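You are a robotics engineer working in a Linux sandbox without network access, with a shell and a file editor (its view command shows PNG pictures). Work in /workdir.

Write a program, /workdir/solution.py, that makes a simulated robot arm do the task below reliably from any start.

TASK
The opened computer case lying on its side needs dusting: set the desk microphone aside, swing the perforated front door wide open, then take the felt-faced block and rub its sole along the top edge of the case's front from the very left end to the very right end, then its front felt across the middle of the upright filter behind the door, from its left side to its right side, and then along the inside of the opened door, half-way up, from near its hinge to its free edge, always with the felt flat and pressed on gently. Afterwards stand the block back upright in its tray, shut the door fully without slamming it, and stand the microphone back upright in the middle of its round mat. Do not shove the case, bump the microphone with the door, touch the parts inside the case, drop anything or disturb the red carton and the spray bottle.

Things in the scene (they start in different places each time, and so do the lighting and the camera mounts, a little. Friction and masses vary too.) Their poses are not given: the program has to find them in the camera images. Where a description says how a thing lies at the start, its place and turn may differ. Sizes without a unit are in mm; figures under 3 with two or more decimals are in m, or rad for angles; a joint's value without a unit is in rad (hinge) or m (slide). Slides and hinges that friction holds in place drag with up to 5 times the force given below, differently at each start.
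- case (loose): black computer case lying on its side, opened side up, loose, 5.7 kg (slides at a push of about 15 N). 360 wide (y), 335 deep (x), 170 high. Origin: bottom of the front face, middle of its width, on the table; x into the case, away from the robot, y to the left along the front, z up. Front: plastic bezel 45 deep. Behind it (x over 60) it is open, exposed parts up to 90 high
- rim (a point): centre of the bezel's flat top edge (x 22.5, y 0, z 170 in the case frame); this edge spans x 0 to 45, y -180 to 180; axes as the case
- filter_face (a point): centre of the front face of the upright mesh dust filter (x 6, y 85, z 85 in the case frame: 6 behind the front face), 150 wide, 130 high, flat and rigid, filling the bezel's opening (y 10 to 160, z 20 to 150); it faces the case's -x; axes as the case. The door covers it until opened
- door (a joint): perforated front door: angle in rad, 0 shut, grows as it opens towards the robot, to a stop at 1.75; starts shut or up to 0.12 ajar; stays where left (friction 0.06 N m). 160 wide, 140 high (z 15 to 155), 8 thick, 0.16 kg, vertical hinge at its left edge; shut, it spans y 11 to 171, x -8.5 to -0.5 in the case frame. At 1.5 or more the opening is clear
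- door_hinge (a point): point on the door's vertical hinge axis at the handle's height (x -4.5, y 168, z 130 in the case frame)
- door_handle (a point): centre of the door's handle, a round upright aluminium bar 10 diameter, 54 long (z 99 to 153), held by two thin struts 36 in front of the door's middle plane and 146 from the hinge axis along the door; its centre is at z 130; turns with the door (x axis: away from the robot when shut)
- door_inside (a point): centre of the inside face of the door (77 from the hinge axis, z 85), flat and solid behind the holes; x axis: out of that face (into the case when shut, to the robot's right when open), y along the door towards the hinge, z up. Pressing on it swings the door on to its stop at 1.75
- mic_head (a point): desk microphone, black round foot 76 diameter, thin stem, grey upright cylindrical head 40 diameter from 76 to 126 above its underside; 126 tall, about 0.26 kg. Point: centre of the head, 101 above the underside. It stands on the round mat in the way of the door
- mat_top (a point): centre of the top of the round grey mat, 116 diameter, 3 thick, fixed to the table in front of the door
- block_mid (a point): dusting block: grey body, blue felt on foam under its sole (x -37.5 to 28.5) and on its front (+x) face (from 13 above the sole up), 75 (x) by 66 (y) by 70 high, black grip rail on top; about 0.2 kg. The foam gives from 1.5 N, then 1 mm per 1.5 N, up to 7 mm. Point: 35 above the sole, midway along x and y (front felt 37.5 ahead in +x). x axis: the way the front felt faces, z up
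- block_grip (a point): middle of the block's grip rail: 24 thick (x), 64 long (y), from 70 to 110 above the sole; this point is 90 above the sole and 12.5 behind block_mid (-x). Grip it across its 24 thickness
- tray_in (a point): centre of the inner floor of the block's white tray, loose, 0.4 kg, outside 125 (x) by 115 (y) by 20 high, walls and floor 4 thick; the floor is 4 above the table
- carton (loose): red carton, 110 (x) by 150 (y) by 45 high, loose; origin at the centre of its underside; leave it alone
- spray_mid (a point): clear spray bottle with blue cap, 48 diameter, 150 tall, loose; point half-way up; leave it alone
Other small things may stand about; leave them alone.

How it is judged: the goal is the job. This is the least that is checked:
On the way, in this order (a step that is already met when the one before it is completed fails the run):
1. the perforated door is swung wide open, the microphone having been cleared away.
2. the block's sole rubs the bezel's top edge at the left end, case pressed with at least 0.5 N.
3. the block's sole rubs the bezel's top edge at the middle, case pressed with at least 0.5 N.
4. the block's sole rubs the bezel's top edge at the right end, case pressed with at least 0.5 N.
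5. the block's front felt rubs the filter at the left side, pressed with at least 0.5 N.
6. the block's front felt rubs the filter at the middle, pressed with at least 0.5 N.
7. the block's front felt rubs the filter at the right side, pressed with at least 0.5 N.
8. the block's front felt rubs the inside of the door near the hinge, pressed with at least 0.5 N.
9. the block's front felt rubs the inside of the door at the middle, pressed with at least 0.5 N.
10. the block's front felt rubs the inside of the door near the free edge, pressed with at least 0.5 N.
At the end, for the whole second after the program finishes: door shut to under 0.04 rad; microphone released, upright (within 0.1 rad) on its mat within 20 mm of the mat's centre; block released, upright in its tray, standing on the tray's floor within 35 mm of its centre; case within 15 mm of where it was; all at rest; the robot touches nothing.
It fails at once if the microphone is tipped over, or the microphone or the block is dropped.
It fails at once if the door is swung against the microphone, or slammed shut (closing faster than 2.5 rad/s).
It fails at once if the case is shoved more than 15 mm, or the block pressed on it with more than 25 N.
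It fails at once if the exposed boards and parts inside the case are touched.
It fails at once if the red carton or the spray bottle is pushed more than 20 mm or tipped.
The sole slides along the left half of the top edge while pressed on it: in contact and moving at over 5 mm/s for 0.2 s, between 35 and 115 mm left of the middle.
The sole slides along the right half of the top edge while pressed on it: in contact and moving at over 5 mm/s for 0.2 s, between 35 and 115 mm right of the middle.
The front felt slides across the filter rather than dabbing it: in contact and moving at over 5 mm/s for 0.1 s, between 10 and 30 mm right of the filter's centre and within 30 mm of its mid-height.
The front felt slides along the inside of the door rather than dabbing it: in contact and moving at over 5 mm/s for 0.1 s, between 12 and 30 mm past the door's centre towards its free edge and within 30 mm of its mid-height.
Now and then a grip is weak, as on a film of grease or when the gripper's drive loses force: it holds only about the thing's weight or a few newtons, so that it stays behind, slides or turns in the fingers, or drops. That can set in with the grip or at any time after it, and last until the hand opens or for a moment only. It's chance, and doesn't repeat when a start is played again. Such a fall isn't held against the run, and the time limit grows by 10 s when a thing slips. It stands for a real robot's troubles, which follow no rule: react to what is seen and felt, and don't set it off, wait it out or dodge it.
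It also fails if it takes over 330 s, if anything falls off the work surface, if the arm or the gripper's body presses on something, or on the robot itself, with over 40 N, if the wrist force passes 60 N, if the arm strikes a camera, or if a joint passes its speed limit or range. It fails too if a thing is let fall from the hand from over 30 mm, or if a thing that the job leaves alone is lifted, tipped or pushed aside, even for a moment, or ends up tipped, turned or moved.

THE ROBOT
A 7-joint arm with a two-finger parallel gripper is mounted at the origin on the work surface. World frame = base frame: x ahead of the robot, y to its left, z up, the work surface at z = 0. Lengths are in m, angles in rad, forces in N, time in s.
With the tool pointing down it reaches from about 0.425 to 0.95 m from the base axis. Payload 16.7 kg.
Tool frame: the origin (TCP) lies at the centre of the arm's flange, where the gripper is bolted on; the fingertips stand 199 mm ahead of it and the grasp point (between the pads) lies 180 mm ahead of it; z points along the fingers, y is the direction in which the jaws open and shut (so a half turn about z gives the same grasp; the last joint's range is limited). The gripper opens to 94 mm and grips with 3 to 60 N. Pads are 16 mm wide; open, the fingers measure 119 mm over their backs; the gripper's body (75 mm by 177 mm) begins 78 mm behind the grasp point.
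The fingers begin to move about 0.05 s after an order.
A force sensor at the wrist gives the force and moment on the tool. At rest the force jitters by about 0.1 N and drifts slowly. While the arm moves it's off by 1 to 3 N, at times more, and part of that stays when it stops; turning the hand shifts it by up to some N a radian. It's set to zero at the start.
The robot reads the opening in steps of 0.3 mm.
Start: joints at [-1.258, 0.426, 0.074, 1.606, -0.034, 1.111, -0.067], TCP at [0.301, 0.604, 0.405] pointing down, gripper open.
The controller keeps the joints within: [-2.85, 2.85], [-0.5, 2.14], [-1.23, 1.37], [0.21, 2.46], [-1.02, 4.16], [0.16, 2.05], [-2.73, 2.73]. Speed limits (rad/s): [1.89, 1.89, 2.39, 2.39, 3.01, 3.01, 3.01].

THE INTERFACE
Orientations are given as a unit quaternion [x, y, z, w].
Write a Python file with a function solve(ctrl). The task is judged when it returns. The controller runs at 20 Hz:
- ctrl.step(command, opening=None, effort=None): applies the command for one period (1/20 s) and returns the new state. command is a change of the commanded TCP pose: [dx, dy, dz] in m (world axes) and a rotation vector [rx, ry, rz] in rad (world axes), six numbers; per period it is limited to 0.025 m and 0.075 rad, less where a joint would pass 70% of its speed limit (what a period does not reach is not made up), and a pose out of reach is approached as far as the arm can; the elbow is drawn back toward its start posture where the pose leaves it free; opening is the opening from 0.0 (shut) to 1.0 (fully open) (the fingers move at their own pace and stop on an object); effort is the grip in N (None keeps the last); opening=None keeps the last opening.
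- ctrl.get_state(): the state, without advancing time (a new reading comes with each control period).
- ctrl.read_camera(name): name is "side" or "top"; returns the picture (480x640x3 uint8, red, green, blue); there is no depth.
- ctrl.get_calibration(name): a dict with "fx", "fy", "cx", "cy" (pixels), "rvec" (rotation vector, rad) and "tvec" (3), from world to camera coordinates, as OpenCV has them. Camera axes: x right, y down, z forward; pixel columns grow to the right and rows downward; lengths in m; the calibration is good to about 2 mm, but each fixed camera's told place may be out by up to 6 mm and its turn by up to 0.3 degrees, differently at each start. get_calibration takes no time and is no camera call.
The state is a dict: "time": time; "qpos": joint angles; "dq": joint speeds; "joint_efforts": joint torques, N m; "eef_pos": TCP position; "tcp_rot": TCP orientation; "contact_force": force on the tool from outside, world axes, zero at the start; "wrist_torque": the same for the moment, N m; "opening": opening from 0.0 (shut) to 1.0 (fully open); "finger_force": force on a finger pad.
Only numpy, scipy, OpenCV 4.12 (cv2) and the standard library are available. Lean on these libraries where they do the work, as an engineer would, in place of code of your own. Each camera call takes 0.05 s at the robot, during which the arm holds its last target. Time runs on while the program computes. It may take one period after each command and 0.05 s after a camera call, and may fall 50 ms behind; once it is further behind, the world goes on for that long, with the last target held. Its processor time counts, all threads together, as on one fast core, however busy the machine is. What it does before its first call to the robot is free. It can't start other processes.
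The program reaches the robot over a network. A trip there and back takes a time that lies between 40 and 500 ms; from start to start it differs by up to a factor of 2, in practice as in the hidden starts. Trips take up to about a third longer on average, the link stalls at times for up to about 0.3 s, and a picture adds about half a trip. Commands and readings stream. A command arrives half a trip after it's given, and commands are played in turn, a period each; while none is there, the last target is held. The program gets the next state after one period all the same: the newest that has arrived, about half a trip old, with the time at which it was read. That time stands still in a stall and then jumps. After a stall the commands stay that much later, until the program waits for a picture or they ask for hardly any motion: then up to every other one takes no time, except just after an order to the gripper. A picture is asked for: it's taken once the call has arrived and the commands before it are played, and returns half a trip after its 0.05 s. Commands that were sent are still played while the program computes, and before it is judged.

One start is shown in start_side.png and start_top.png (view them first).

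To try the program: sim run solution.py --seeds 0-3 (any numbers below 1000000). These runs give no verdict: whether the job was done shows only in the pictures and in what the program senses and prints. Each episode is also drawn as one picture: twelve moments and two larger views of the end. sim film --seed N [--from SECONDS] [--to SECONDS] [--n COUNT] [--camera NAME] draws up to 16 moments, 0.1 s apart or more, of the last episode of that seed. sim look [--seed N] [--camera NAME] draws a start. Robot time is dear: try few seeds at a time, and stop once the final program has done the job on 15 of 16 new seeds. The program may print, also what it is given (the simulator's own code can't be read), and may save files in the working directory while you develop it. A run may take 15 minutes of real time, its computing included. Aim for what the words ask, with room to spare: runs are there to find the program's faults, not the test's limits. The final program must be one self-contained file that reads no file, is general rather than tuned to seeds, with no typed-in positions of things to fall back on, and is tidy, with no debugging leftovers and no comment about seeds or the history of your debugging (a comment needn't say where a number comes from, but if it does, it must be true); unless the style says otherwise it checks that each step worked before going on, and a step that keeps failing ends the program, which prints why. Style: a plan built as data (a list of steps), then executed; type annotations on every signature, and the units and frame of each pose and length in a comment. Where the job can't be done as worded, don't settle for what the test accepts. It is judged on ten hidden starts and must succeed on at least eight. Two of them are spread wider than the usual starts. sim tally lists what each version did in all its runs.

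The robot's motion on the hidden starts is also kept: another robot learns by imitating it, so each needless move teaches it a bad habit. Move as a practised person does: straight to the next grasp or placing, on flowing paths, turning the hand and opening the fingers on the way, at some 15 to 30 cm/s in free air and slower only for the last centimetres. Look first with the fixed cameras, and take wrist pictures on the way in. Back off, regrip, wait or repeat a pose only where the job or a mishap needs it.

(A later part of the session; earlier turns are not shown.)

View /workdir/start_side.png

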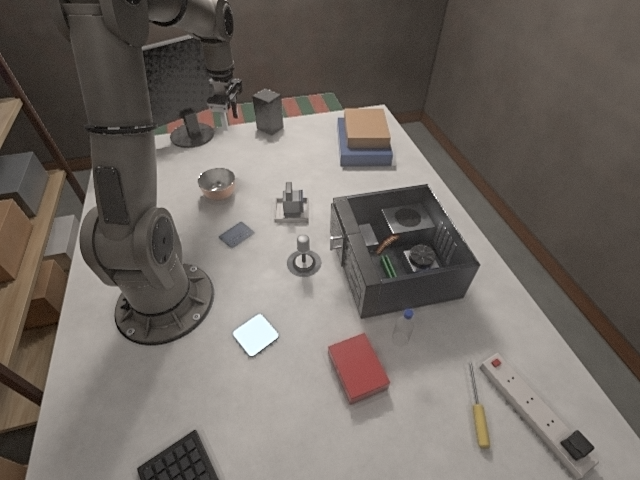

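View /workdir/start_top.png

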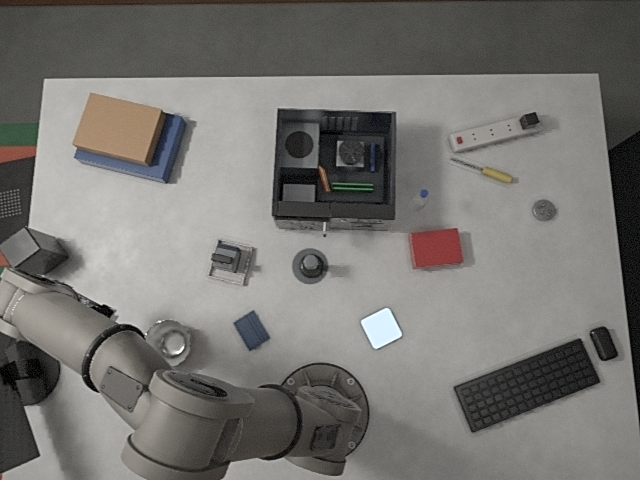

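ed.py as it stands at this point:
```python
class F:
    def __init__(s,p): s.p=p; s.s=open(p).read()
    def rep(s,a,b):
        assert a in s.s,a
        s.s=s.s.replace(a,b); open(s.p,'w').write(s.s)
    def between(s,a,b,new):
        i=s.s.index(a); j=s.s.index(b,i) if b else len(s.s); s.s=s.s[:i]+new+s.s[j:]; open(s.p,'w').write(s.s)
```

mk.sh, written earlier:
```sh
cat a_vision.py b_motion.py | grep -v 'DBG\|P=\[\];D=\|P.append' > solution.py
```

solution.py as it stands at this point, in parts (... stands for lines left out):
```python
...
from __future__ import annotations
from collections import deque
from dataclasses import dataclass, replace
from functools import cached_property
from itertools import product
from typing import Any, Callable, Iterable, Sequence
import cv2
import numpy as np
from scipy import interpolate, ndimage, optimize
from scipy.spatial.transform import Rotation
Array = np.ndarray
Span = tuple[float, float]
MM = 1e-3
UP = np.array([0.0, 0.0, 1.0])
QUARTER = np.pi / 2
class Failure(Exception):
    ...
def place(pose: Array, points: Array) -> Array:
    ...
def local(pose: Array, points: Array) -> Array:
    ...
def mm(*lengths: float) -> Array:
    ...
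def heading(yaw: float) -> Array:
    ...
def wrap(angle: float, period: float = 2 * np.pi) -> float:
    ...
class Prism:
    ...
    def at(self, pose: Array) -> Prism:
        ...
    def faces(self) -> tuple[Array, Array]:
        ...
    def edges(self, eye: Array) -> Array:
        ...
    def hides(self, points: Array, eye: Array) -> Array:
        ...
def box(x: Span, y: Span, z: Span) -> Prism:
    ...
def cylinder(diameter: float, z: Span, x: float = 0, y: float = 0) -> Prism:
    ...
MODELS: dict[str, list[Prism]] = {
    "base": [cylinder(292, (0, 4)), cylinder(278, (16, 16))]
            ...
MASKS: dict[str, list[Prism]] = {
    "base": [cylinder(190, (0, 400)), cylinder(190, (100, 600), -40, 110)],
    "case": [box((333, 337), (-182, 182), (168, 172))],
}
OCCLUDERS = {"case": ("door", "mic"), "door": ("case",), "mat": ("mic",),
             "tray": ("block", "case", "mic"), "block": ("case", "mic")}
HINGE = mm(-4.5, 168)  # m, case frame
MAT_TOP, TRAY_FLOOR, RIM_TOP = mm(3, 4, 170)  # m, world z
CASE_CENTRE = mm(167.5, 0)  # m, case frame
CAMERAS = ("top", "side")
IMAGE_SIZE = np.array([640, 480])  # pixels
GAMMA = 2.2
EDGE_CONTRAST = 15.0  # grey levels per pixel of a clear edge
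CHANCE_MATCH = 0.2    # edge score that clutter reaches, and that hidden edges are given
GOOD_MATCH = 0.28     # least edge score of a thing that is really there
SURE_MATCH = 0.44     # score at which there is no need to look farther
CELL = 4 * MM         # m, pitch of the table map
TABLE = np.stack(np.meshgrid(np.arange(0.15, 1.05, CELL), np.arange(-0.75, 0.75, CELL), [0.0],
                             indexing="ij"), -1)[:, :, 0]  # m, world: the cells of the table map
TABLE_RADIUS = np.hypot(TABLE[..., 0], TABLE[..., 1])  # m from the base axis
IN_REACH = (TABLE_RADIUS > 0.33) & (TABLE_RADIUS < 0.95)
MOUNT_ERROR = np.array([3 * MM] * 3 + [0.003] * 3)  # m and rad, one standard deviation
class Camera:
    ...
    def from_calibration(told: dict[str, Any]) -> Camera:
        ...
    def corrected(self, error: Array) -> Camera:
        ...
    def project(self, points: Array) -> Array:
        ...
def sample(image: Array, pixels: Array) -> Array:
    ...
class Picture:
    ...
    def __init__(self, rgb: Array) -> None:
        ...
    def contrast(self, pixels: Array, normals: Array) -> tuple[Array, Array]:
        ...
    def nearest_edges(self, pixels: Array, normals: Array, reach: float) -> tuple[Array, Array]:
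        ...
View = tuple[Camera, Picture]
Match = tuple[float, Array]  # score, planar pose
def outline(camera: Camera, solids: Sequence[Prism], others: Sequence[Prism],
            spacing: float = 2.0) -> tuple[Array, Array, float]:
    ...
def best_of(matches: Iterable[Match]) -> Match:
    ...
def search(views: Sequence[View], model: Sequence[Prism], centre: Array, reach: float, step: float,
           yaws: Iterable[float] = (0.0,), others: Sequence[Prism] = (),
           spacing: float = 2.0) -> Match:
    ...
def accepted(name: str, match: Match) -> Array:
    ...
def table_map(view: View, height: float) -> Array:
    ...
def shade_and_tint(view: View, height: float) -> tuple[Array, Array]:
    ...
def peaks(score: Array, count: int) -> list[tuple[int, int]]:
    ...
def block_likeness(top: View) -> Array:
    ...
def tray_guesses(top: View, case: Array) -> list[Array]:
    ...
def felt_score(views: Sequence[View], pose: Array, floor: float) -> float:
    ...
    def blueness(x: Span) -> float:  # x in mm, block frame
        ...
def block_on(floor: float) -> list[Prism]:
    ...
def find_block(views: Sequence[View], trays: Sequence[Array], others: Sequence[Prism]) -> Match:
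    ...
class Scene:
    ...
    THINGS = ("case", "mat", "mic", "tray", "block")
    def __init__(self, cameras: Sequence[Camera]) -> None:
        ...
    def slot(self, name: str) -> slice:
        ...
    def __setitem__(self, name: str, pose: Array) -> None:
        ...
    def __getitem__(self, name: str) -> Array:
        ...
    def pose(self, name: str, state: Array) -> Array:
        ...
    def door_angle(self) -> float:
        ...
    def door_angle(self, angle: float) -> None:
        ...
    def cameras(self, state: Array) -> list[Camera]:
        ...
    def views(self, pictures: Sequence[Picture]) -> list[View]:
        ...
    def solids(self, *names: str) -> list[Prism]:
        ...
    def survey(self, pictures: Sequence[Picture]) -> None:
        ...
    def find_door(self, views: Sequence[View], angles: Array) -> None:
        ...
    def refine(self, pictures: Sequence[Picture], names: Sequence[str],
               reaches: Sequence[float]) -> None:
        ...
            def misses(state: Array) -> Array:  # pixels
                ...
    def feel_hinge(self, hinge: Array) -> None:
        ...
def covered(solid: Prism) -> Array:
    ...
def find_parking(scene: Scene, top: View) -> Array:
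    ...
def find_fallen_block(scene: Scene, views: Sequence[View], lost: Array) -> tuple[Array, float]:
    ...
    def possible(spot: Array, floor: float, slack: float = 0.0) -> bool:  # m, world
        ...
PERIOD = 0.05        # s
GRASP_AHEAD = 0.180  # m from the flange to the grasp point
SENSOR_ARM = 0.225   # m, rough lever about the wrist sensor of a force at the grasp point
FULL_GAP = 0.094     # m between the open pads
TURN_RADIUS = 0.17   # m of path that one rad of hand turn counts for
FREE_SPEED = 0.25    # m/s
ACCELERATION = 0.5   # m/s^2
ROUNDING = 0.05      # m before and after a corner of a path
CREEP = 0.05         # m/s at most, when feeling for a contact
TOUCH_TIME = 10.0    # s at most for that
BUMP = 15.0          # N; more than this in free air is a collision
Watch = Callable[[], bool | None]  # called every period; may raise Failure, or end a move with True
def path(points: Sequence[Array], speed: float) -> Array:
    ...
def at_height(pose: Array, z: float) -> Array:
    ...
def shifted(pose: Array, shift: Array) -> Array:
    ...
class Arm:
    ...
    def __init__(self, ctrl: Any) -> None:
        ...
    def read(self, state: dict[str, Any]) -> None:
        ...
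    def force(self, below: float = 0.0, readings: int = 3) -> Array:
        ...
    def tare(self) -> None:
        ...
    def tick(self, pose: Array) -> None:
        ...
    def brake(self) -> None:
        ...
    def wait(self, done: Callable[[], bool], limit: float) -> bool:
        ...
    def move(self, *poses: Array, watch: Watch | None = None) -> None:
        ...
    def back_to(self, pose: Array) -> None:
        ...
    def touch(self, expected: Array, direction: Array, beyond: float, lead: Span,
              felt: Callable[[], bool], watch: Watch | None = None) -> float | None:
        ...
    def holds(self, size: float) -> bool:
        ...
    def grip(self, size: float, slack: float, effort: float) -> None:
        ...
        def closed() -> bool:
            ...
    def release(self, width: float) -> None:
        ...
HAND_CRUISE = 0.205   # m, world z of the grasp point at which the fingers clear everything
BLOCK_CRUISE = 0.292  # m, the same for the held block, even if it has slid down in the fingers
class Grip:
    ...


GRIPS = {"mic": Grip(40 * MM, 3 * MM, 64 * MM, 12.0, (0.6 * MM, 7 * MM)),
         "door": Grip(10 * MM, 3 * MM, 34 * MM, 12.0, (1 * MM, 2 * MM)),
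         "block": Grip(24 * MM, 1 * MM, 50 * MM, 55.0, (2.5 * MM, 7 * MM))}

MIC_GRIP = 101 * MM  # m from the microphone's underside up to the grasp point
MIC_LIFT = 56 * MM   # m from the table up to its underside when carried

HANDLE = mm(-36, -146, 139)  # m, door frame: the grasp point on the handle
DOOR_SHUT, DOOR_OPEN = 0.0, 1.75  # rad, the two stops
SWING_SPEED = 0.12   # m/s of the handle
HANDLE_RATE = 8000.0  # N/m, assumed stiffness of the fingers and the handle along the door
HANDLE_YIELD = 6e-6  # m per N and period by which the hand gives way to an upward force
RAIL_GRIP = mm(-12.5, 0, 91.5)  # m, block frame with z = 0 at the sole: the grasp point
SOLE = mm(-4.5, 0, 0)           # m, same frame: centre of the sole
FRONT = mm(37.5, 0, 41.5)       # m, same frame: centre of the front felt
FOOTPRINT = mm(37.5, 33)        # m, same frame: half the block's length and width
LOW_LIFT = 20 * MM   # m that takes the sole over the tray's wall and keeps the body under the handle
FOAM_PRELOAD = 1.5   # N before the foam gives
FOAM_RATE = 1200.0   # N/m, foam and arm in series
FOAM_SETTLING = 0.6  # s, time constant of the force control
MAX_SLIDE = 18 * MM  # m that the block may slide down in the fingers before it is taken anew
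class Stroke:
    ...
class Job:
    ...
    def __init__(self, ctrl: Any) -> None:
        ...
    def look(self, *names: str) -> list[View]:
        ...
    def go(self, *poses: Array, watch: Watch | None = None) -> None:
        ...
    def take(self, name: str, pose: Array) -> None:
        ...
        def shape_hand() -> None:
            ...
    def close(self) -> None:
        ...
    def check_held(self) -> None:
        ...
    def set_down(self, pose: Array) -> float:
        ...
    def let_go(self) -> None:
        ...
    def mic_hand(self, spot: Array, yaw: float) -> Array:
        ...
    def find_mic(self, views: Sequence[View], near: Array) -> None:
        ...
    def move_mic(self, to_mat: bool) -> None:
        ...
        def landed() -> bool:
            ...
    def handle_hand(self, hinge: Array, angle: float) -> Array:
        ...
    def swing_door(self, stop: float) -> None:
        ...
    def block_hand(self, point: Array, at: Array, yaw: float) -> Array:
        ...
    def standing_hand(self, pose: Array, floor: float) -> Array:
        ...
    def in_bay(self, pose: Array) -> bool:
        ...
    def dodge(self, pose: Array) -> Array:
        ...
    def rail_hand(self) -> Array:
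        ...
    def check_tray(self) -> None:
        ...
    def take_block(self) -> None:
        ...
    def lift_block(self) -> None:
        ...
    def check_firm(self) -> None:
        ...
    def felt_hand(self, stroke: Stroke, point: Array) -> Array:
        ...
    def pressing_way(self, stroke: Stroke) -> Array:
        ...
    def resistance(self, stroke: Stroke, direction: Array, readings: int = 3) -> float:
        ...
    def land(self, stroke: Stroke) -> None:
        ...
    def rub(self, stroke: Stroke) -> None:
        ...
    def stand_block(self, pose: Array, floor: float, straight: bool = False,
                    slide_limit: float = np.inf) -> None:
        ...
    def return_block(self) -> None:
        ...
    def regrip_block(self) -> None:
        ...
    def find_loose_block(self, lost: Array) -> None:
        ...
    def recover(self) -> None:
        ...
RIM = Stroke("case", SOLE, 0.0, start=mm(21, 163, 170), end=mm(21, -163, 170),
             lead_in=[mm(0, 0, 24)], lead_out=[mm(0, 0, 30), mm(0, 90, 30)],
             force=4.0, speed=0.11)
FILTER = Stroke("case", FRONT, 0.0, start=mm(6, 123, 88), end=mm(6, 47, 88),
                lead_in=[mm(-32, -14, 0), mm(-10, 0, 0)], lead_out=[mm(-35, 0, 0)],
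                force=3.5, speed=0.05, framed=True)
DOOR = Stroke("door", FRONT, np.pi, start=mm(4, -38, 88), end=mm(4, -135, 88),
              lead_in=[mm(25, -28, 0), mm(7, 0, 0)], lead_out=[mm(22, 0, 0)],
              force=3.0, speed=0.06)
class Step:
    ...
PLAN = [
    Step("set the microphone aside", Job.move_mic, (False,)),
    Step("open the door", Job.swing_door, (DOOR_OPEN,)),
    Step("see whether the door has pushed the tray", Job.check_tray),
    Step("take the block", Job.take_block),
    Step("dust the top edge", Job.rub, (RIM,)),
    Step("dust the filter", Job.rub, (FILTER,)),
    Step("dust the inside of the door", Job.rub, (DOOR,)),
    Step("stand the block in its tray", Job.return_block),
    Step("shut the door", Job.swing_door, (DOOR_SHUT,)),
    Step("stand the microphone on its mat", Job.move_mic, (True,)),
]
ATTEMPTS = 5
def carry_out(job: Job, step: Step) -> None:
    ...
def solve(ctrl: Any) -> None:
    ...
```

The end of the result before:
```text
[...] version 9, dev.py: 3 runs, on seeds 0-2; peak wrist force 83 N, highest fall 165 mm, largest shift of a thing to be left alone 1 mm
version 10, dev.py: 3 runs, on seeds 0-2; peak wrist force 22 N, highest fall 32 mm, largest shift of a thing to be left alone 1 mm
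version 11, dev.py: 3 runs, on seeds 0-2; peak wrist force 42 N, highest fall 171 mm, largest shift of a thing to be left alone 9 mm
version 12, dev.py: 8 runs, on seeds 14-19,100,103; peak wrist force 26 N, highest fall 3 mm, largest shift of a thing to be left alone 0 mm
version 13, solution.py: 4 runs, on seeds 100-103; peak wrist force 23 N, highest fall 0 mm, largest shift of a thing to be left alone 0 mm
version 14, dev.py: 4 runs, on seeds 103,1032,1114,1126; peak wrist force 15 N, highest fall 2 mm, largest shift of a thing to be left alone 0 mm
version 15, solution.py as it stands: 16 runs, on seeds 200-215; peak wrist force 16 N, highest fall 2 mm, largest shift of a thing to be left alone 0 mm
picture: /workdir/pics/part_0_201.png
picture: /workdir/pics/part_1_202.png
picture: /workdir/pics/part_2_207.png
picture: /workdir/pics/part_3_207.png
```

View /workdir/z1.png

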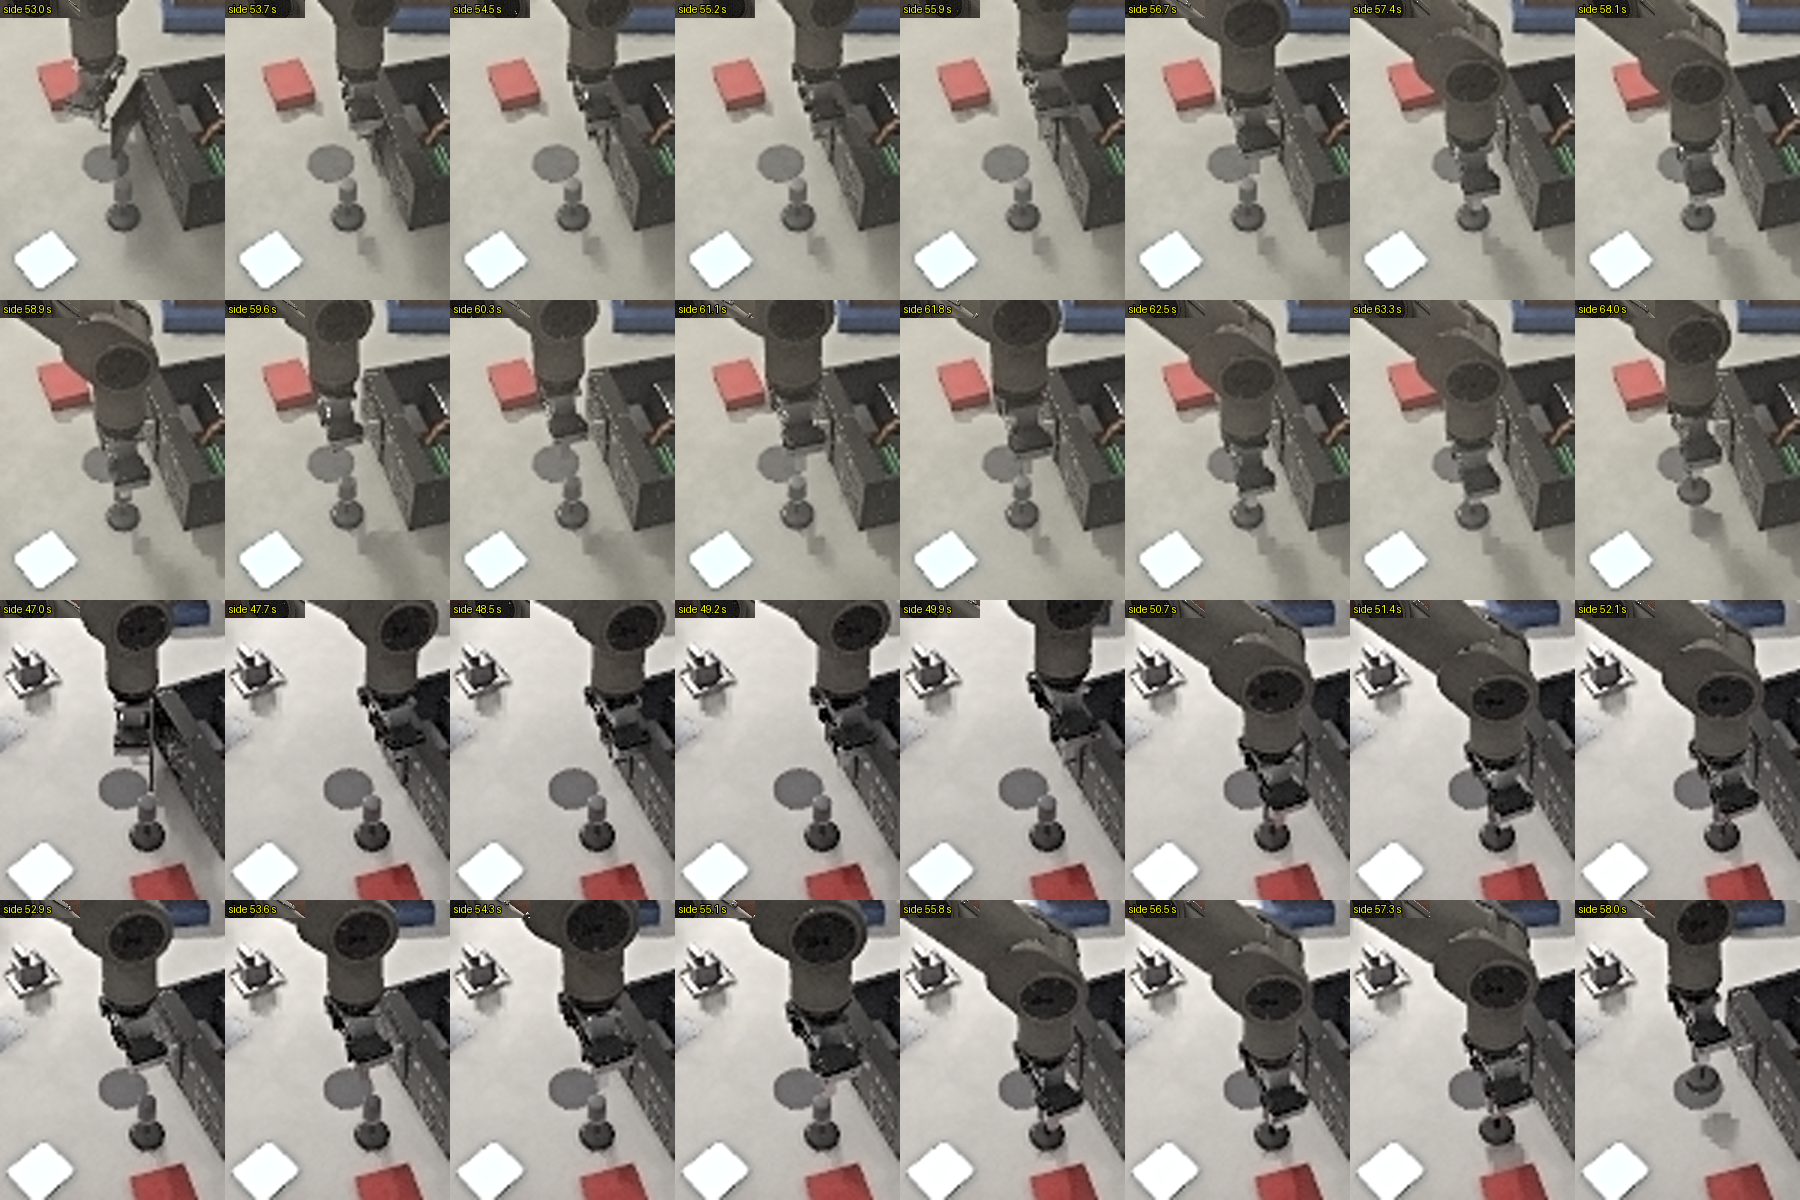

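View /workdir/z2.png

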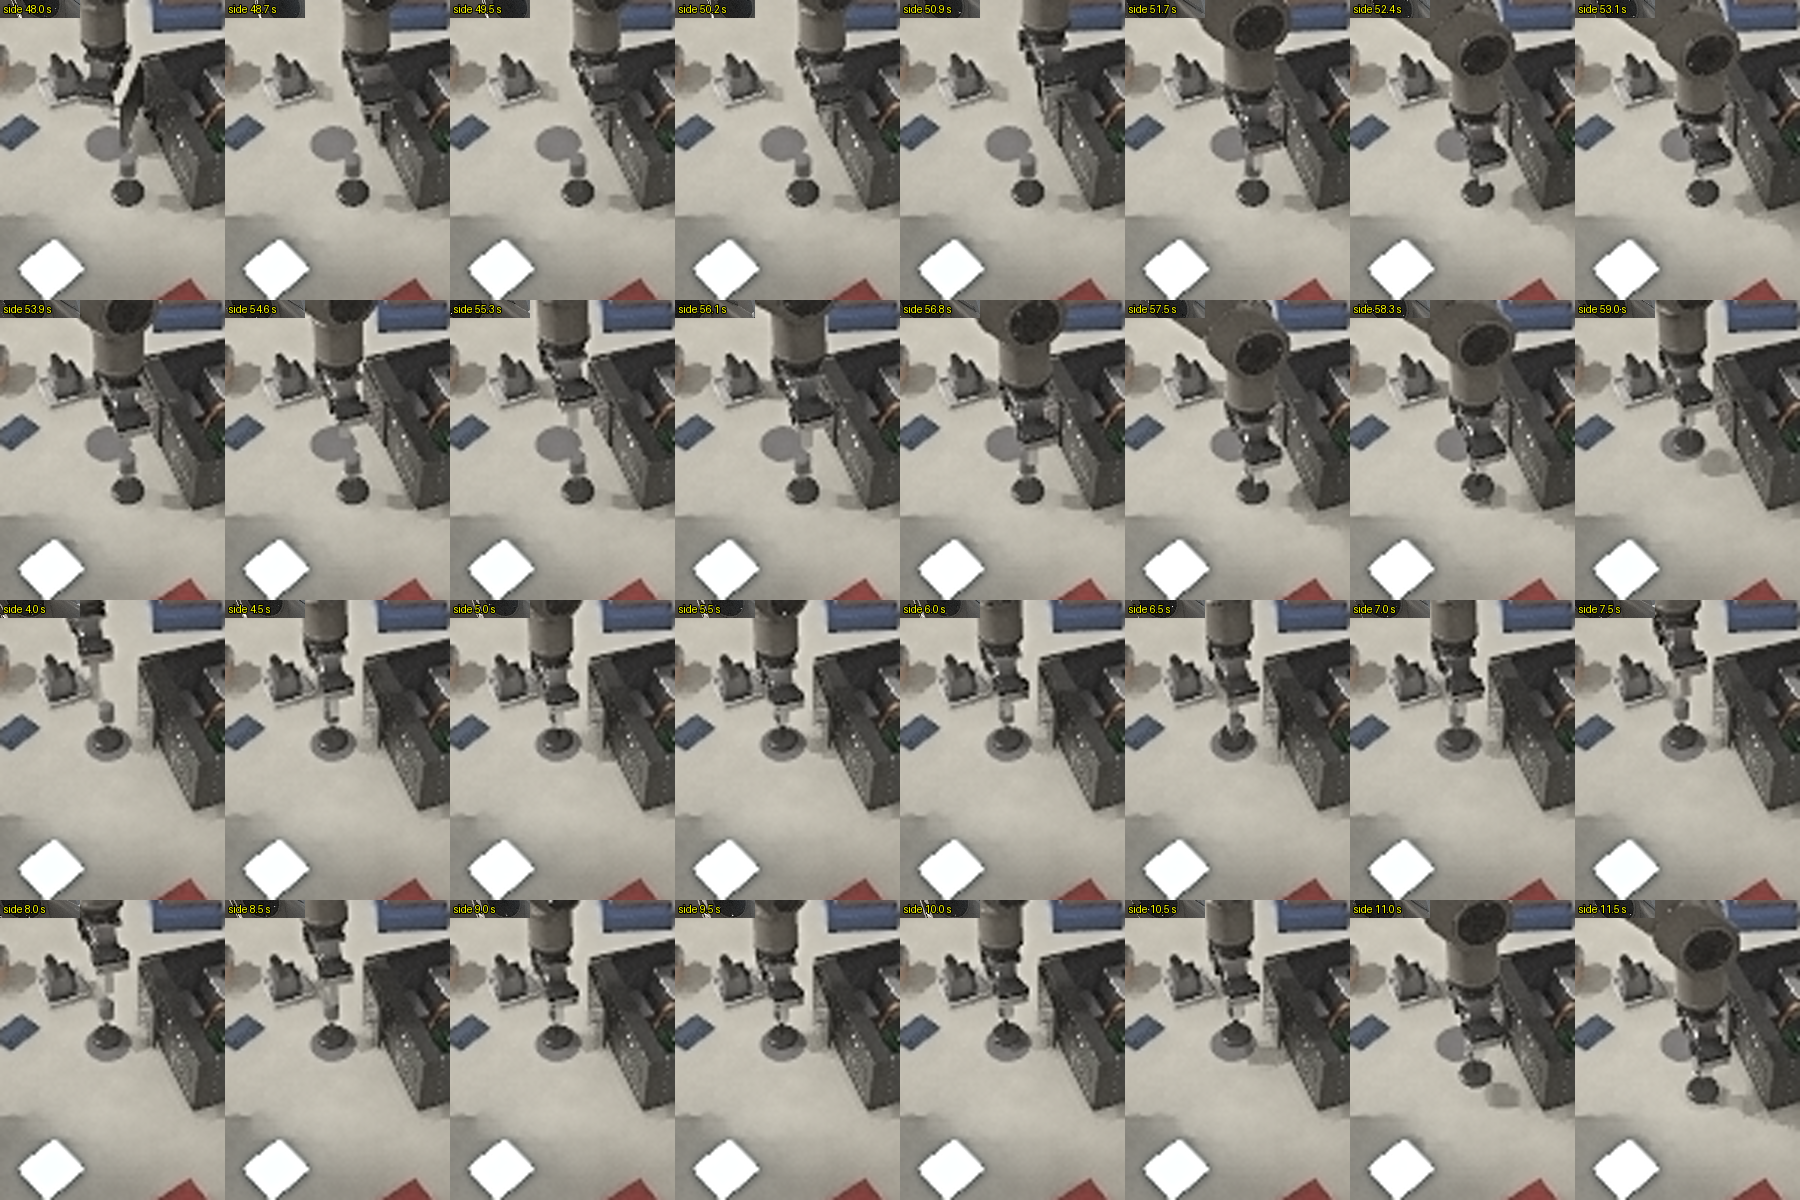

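```bash
cd /workdir && rm -f pics/part_*; sim film --seed 207 --from 6.1 --to 6.8 --n 8 --camera side; sim film --seed 207 --from 53.7 --to 54.4 --n 8 --camera side; sim film --seed 202 --from 52.5 --to 53.2 --n 8 --camera side; sim film --seed 201 --from 58.8 --to 59.5 --n 8 --camera side; python3 - <<'E'
import cv2,glob,os,numpy as np
rows=[]
for f,(x,y) in zip(sorted(glob.glob('pics/part_*'),key=os.path.getmtime),((141,112),(147,127),(154,141),(146,134))):
    im=cv2.imread(f); print(im.shape); T=[]
    for k in range(8):
        t=im[k//4*225:k//4*225+225,k%4*300:k%4*300+300]; c=cv2.resize(t[y-26:y+18,x-14:x+14],None,fx=8,fy=8,interpolation=cv2.INTER_CUBIC); c[:18,:80]=t[:18,:80]; T.append(c)
    rows.append(np.hstack(T))
cv2.imwrite('z1.png',np.vstack(rows))
E
```

View /workdir/z1.png

```text
picture: /workdir/pics/part_0_207.png
picture: /workdir/pics/part_1_207.png
picture: /workdir/pics/part_2_202.png
picture: /workdir/pics/part_3_201.png
(900, 1200, 3)
(900, 1200, 3)
(900, 1200, 3)
(900, 1200, 3)
```

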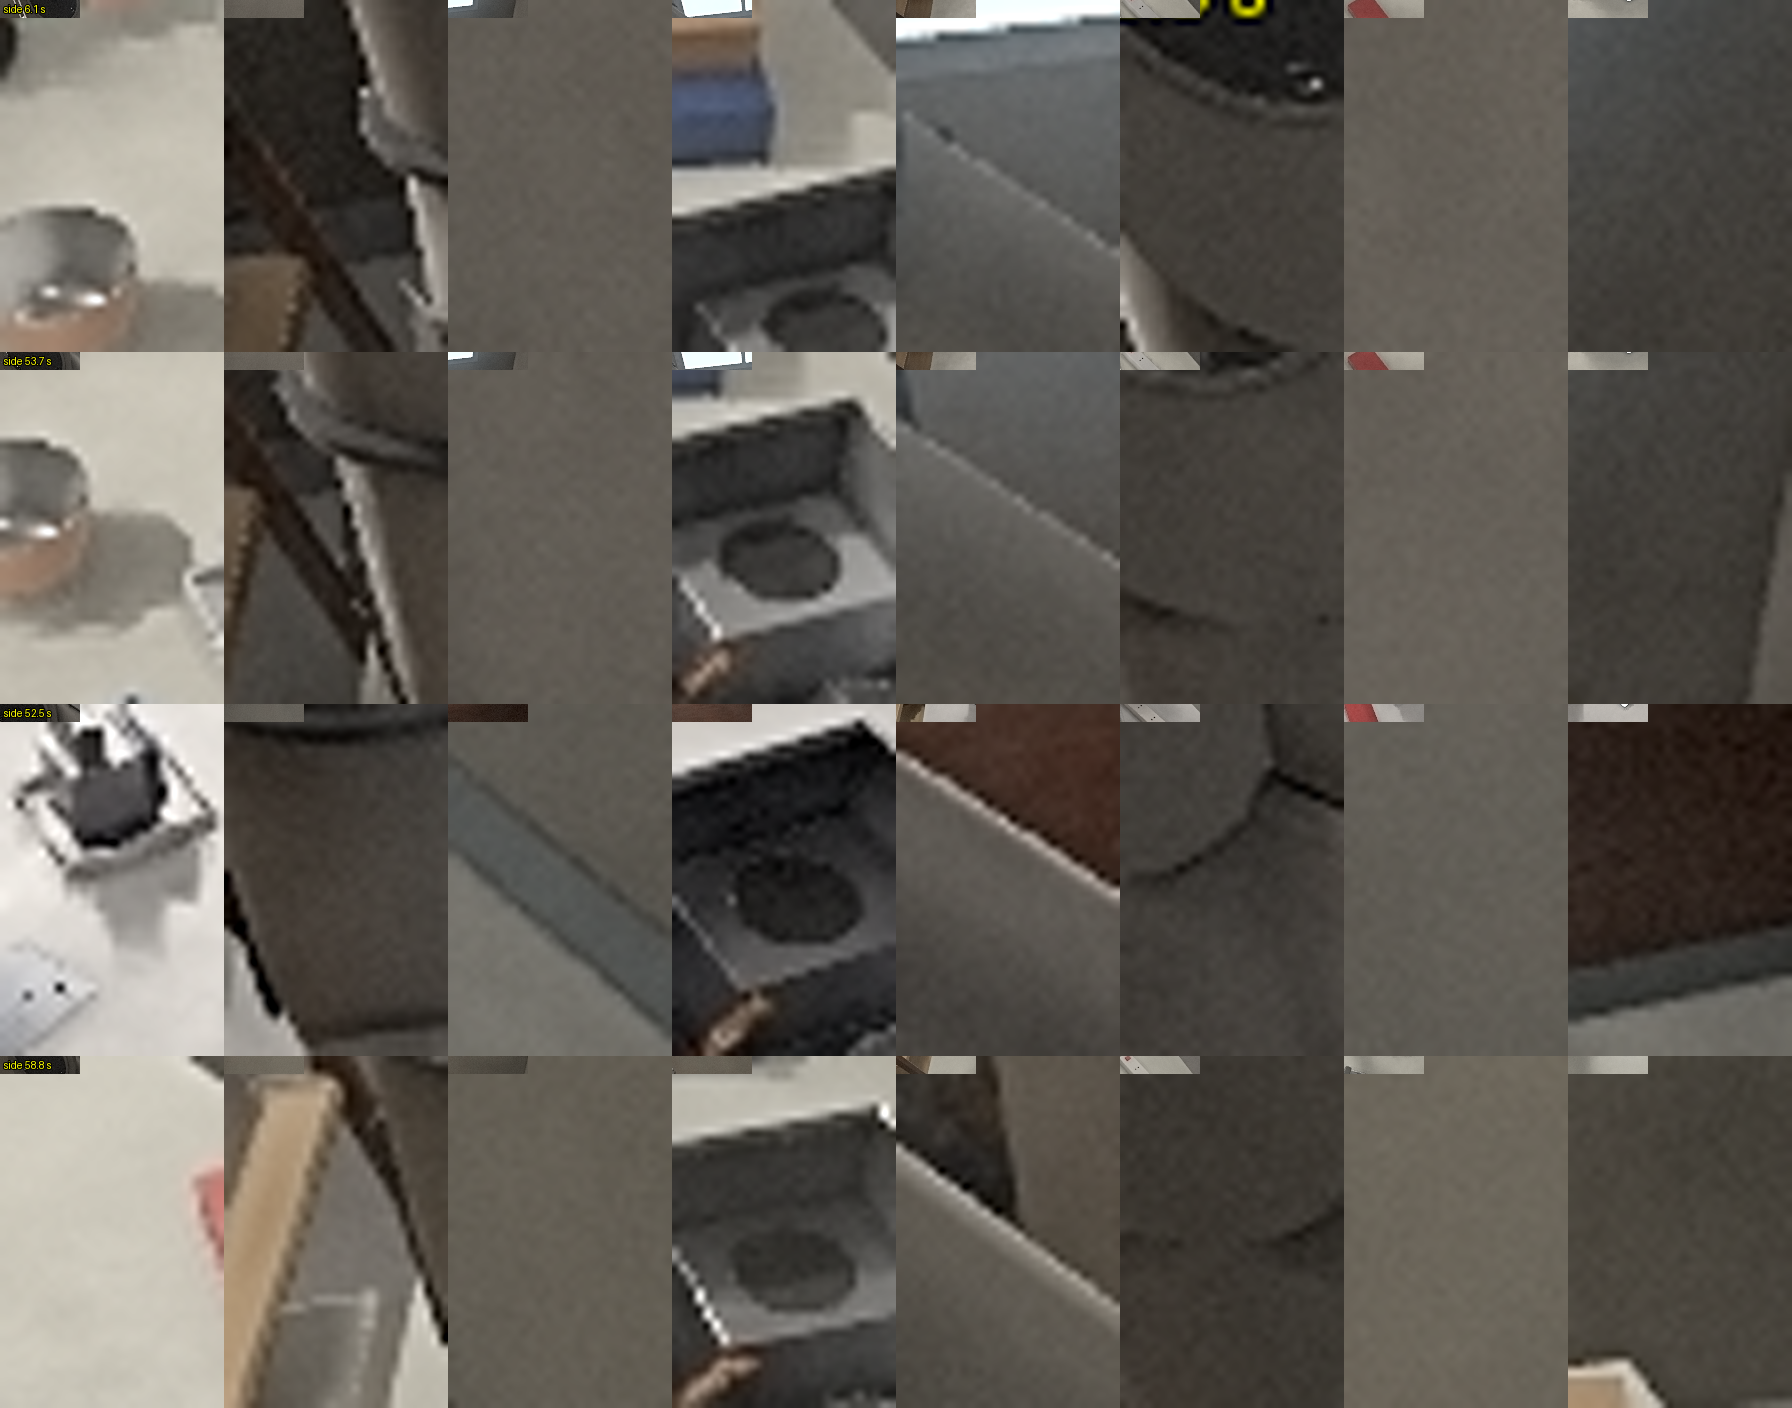

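```bash
cd /workdir && python3 - <<'E'
import cv2,glob,os,numpy as np
rows=[]
for f,(x,y) in zip(sorted(glob.glob('pics/part_*'),key=os.path.getmtime),((141,112),(147,127),(154,141),(146,134))):
    im=cv2.imread(f); T=[]; x=round(x*4/3);y=round(y*4/3)
    for k in range(8):
        t=im[k//3*300:k//3*300+300,k%3*400:k%3*400+400]; c=cv2.resize(t[y-30:y+20,x-16:x+16],None,fx=7,fy=7,interpolation=cv2.INTER_CUBIC); c[:18,:80]=t[:18,:80]; T.append(c)
    rows.append(np.hstack(T))
cv2.imwrite('z1.png',np.vstack(rows))
E
```

View /workdir/z1.png

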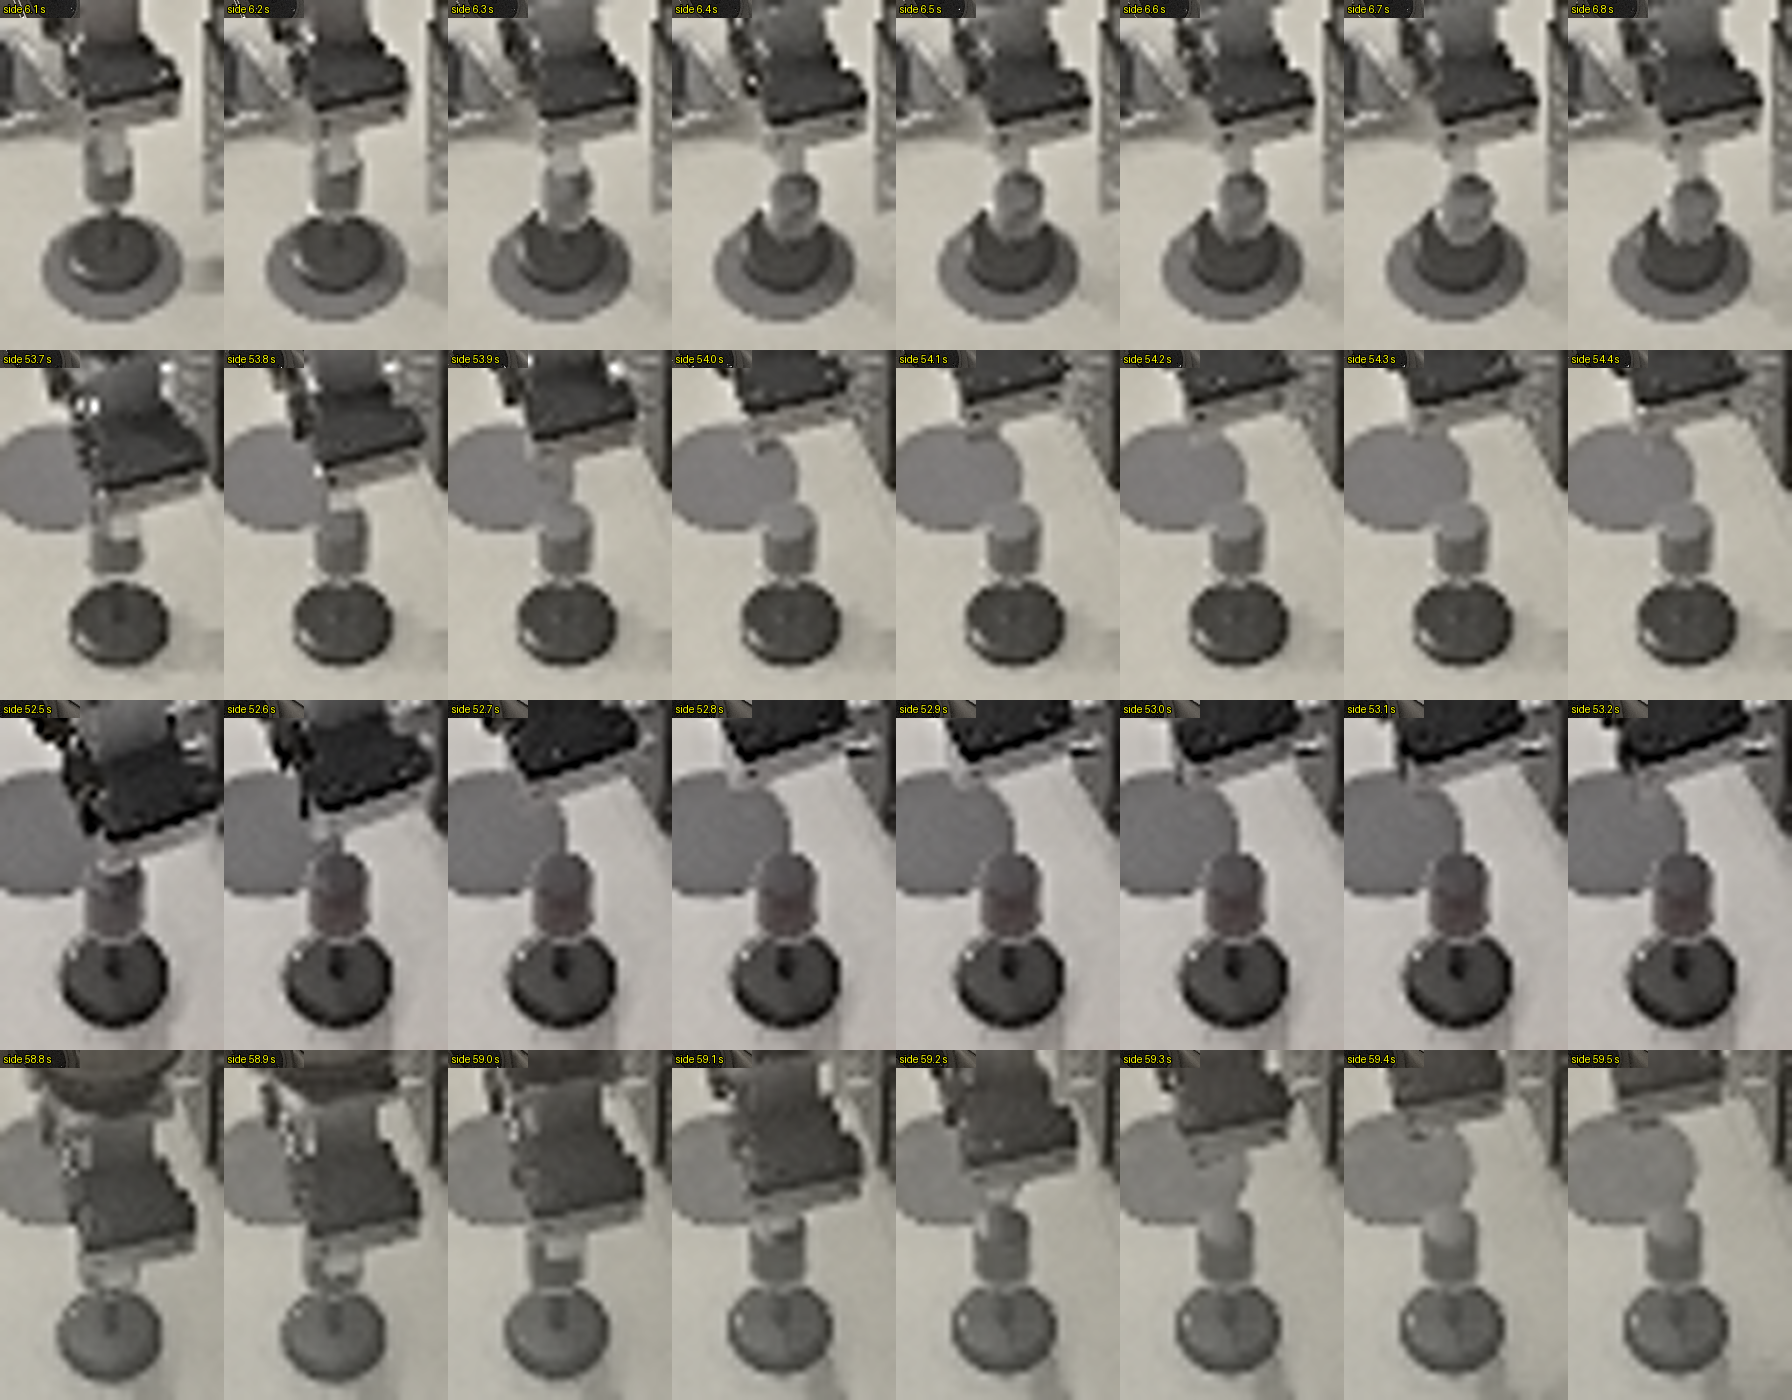

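```bash
cd /workdir && python3 - <<'E'
from ed import F
b=F('b_motion.py')
b.rep("MIC_LIFT = 56 * MM   # m from the table up to its underside when carried","MIC_LIFT = 68 * MM   # m from the table up to its underside; if it stays behind, the fingers clear it")
E
bash mk.sh && python3 -c "import solution" && awk 'length>104{print FNR": "$0}' solution.py; python3 - <<'E'
import numpy as np, solution as S
for lift in (.056,.068):
    h=.101+lift; p=S.path([np.array(q) for q in ([0,0,.104,0],[0,0,h,0],[0,.165,h,0],[0,.165,.109,0])],S.FREE_SPEED)
    up=p[:p[:,2].argmax()+1]; print(lift,'sideways when the pads leave the head: %.1f mm'%(1e3*np.interp(.129+.019,up[:,2],up[:,1])),'fingertips %.0f'%((h-.019)*1e3))
E
md5sum solution.py; sim run solution.py --seeds 300-303 | sed 's/peaks (.*limit)://' | grep -v 'drawn\|printed'
```

```text
0.056 sideways when the pads leave the head: 8.6 mm fingertips 138
0.068 sideways when the pads leave the head: 1.9 mm fingertips 150
cb4fe38fcc0b288db415291bdc9acf7a  solution.py
seed 300: ran (68.57 s, 0.9 s of it while the program computed)
   {'wrist_N': 15.68, 'joint_speed': 0.42}
    dust the top edge: the grip on the block has gone weak
    Done.
seed 301: ran (62.56 s, 1.06 s of it while the program computed)
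   {'wrist_N': 15.29, 'joint_speed': 0.41}
    Done.
seed 302: ran (62.95 s, 1.06 s of it while the program computed)
   {'wrist_N': 12.34, 'joint_speed': 0.41}
    Done.
seed 303: ran (58.12 s, 1.77 s of it while the program computed)
   {'wrist_N': 17.63, 'joint_speed': 0.51}
    Done.
4 run
```

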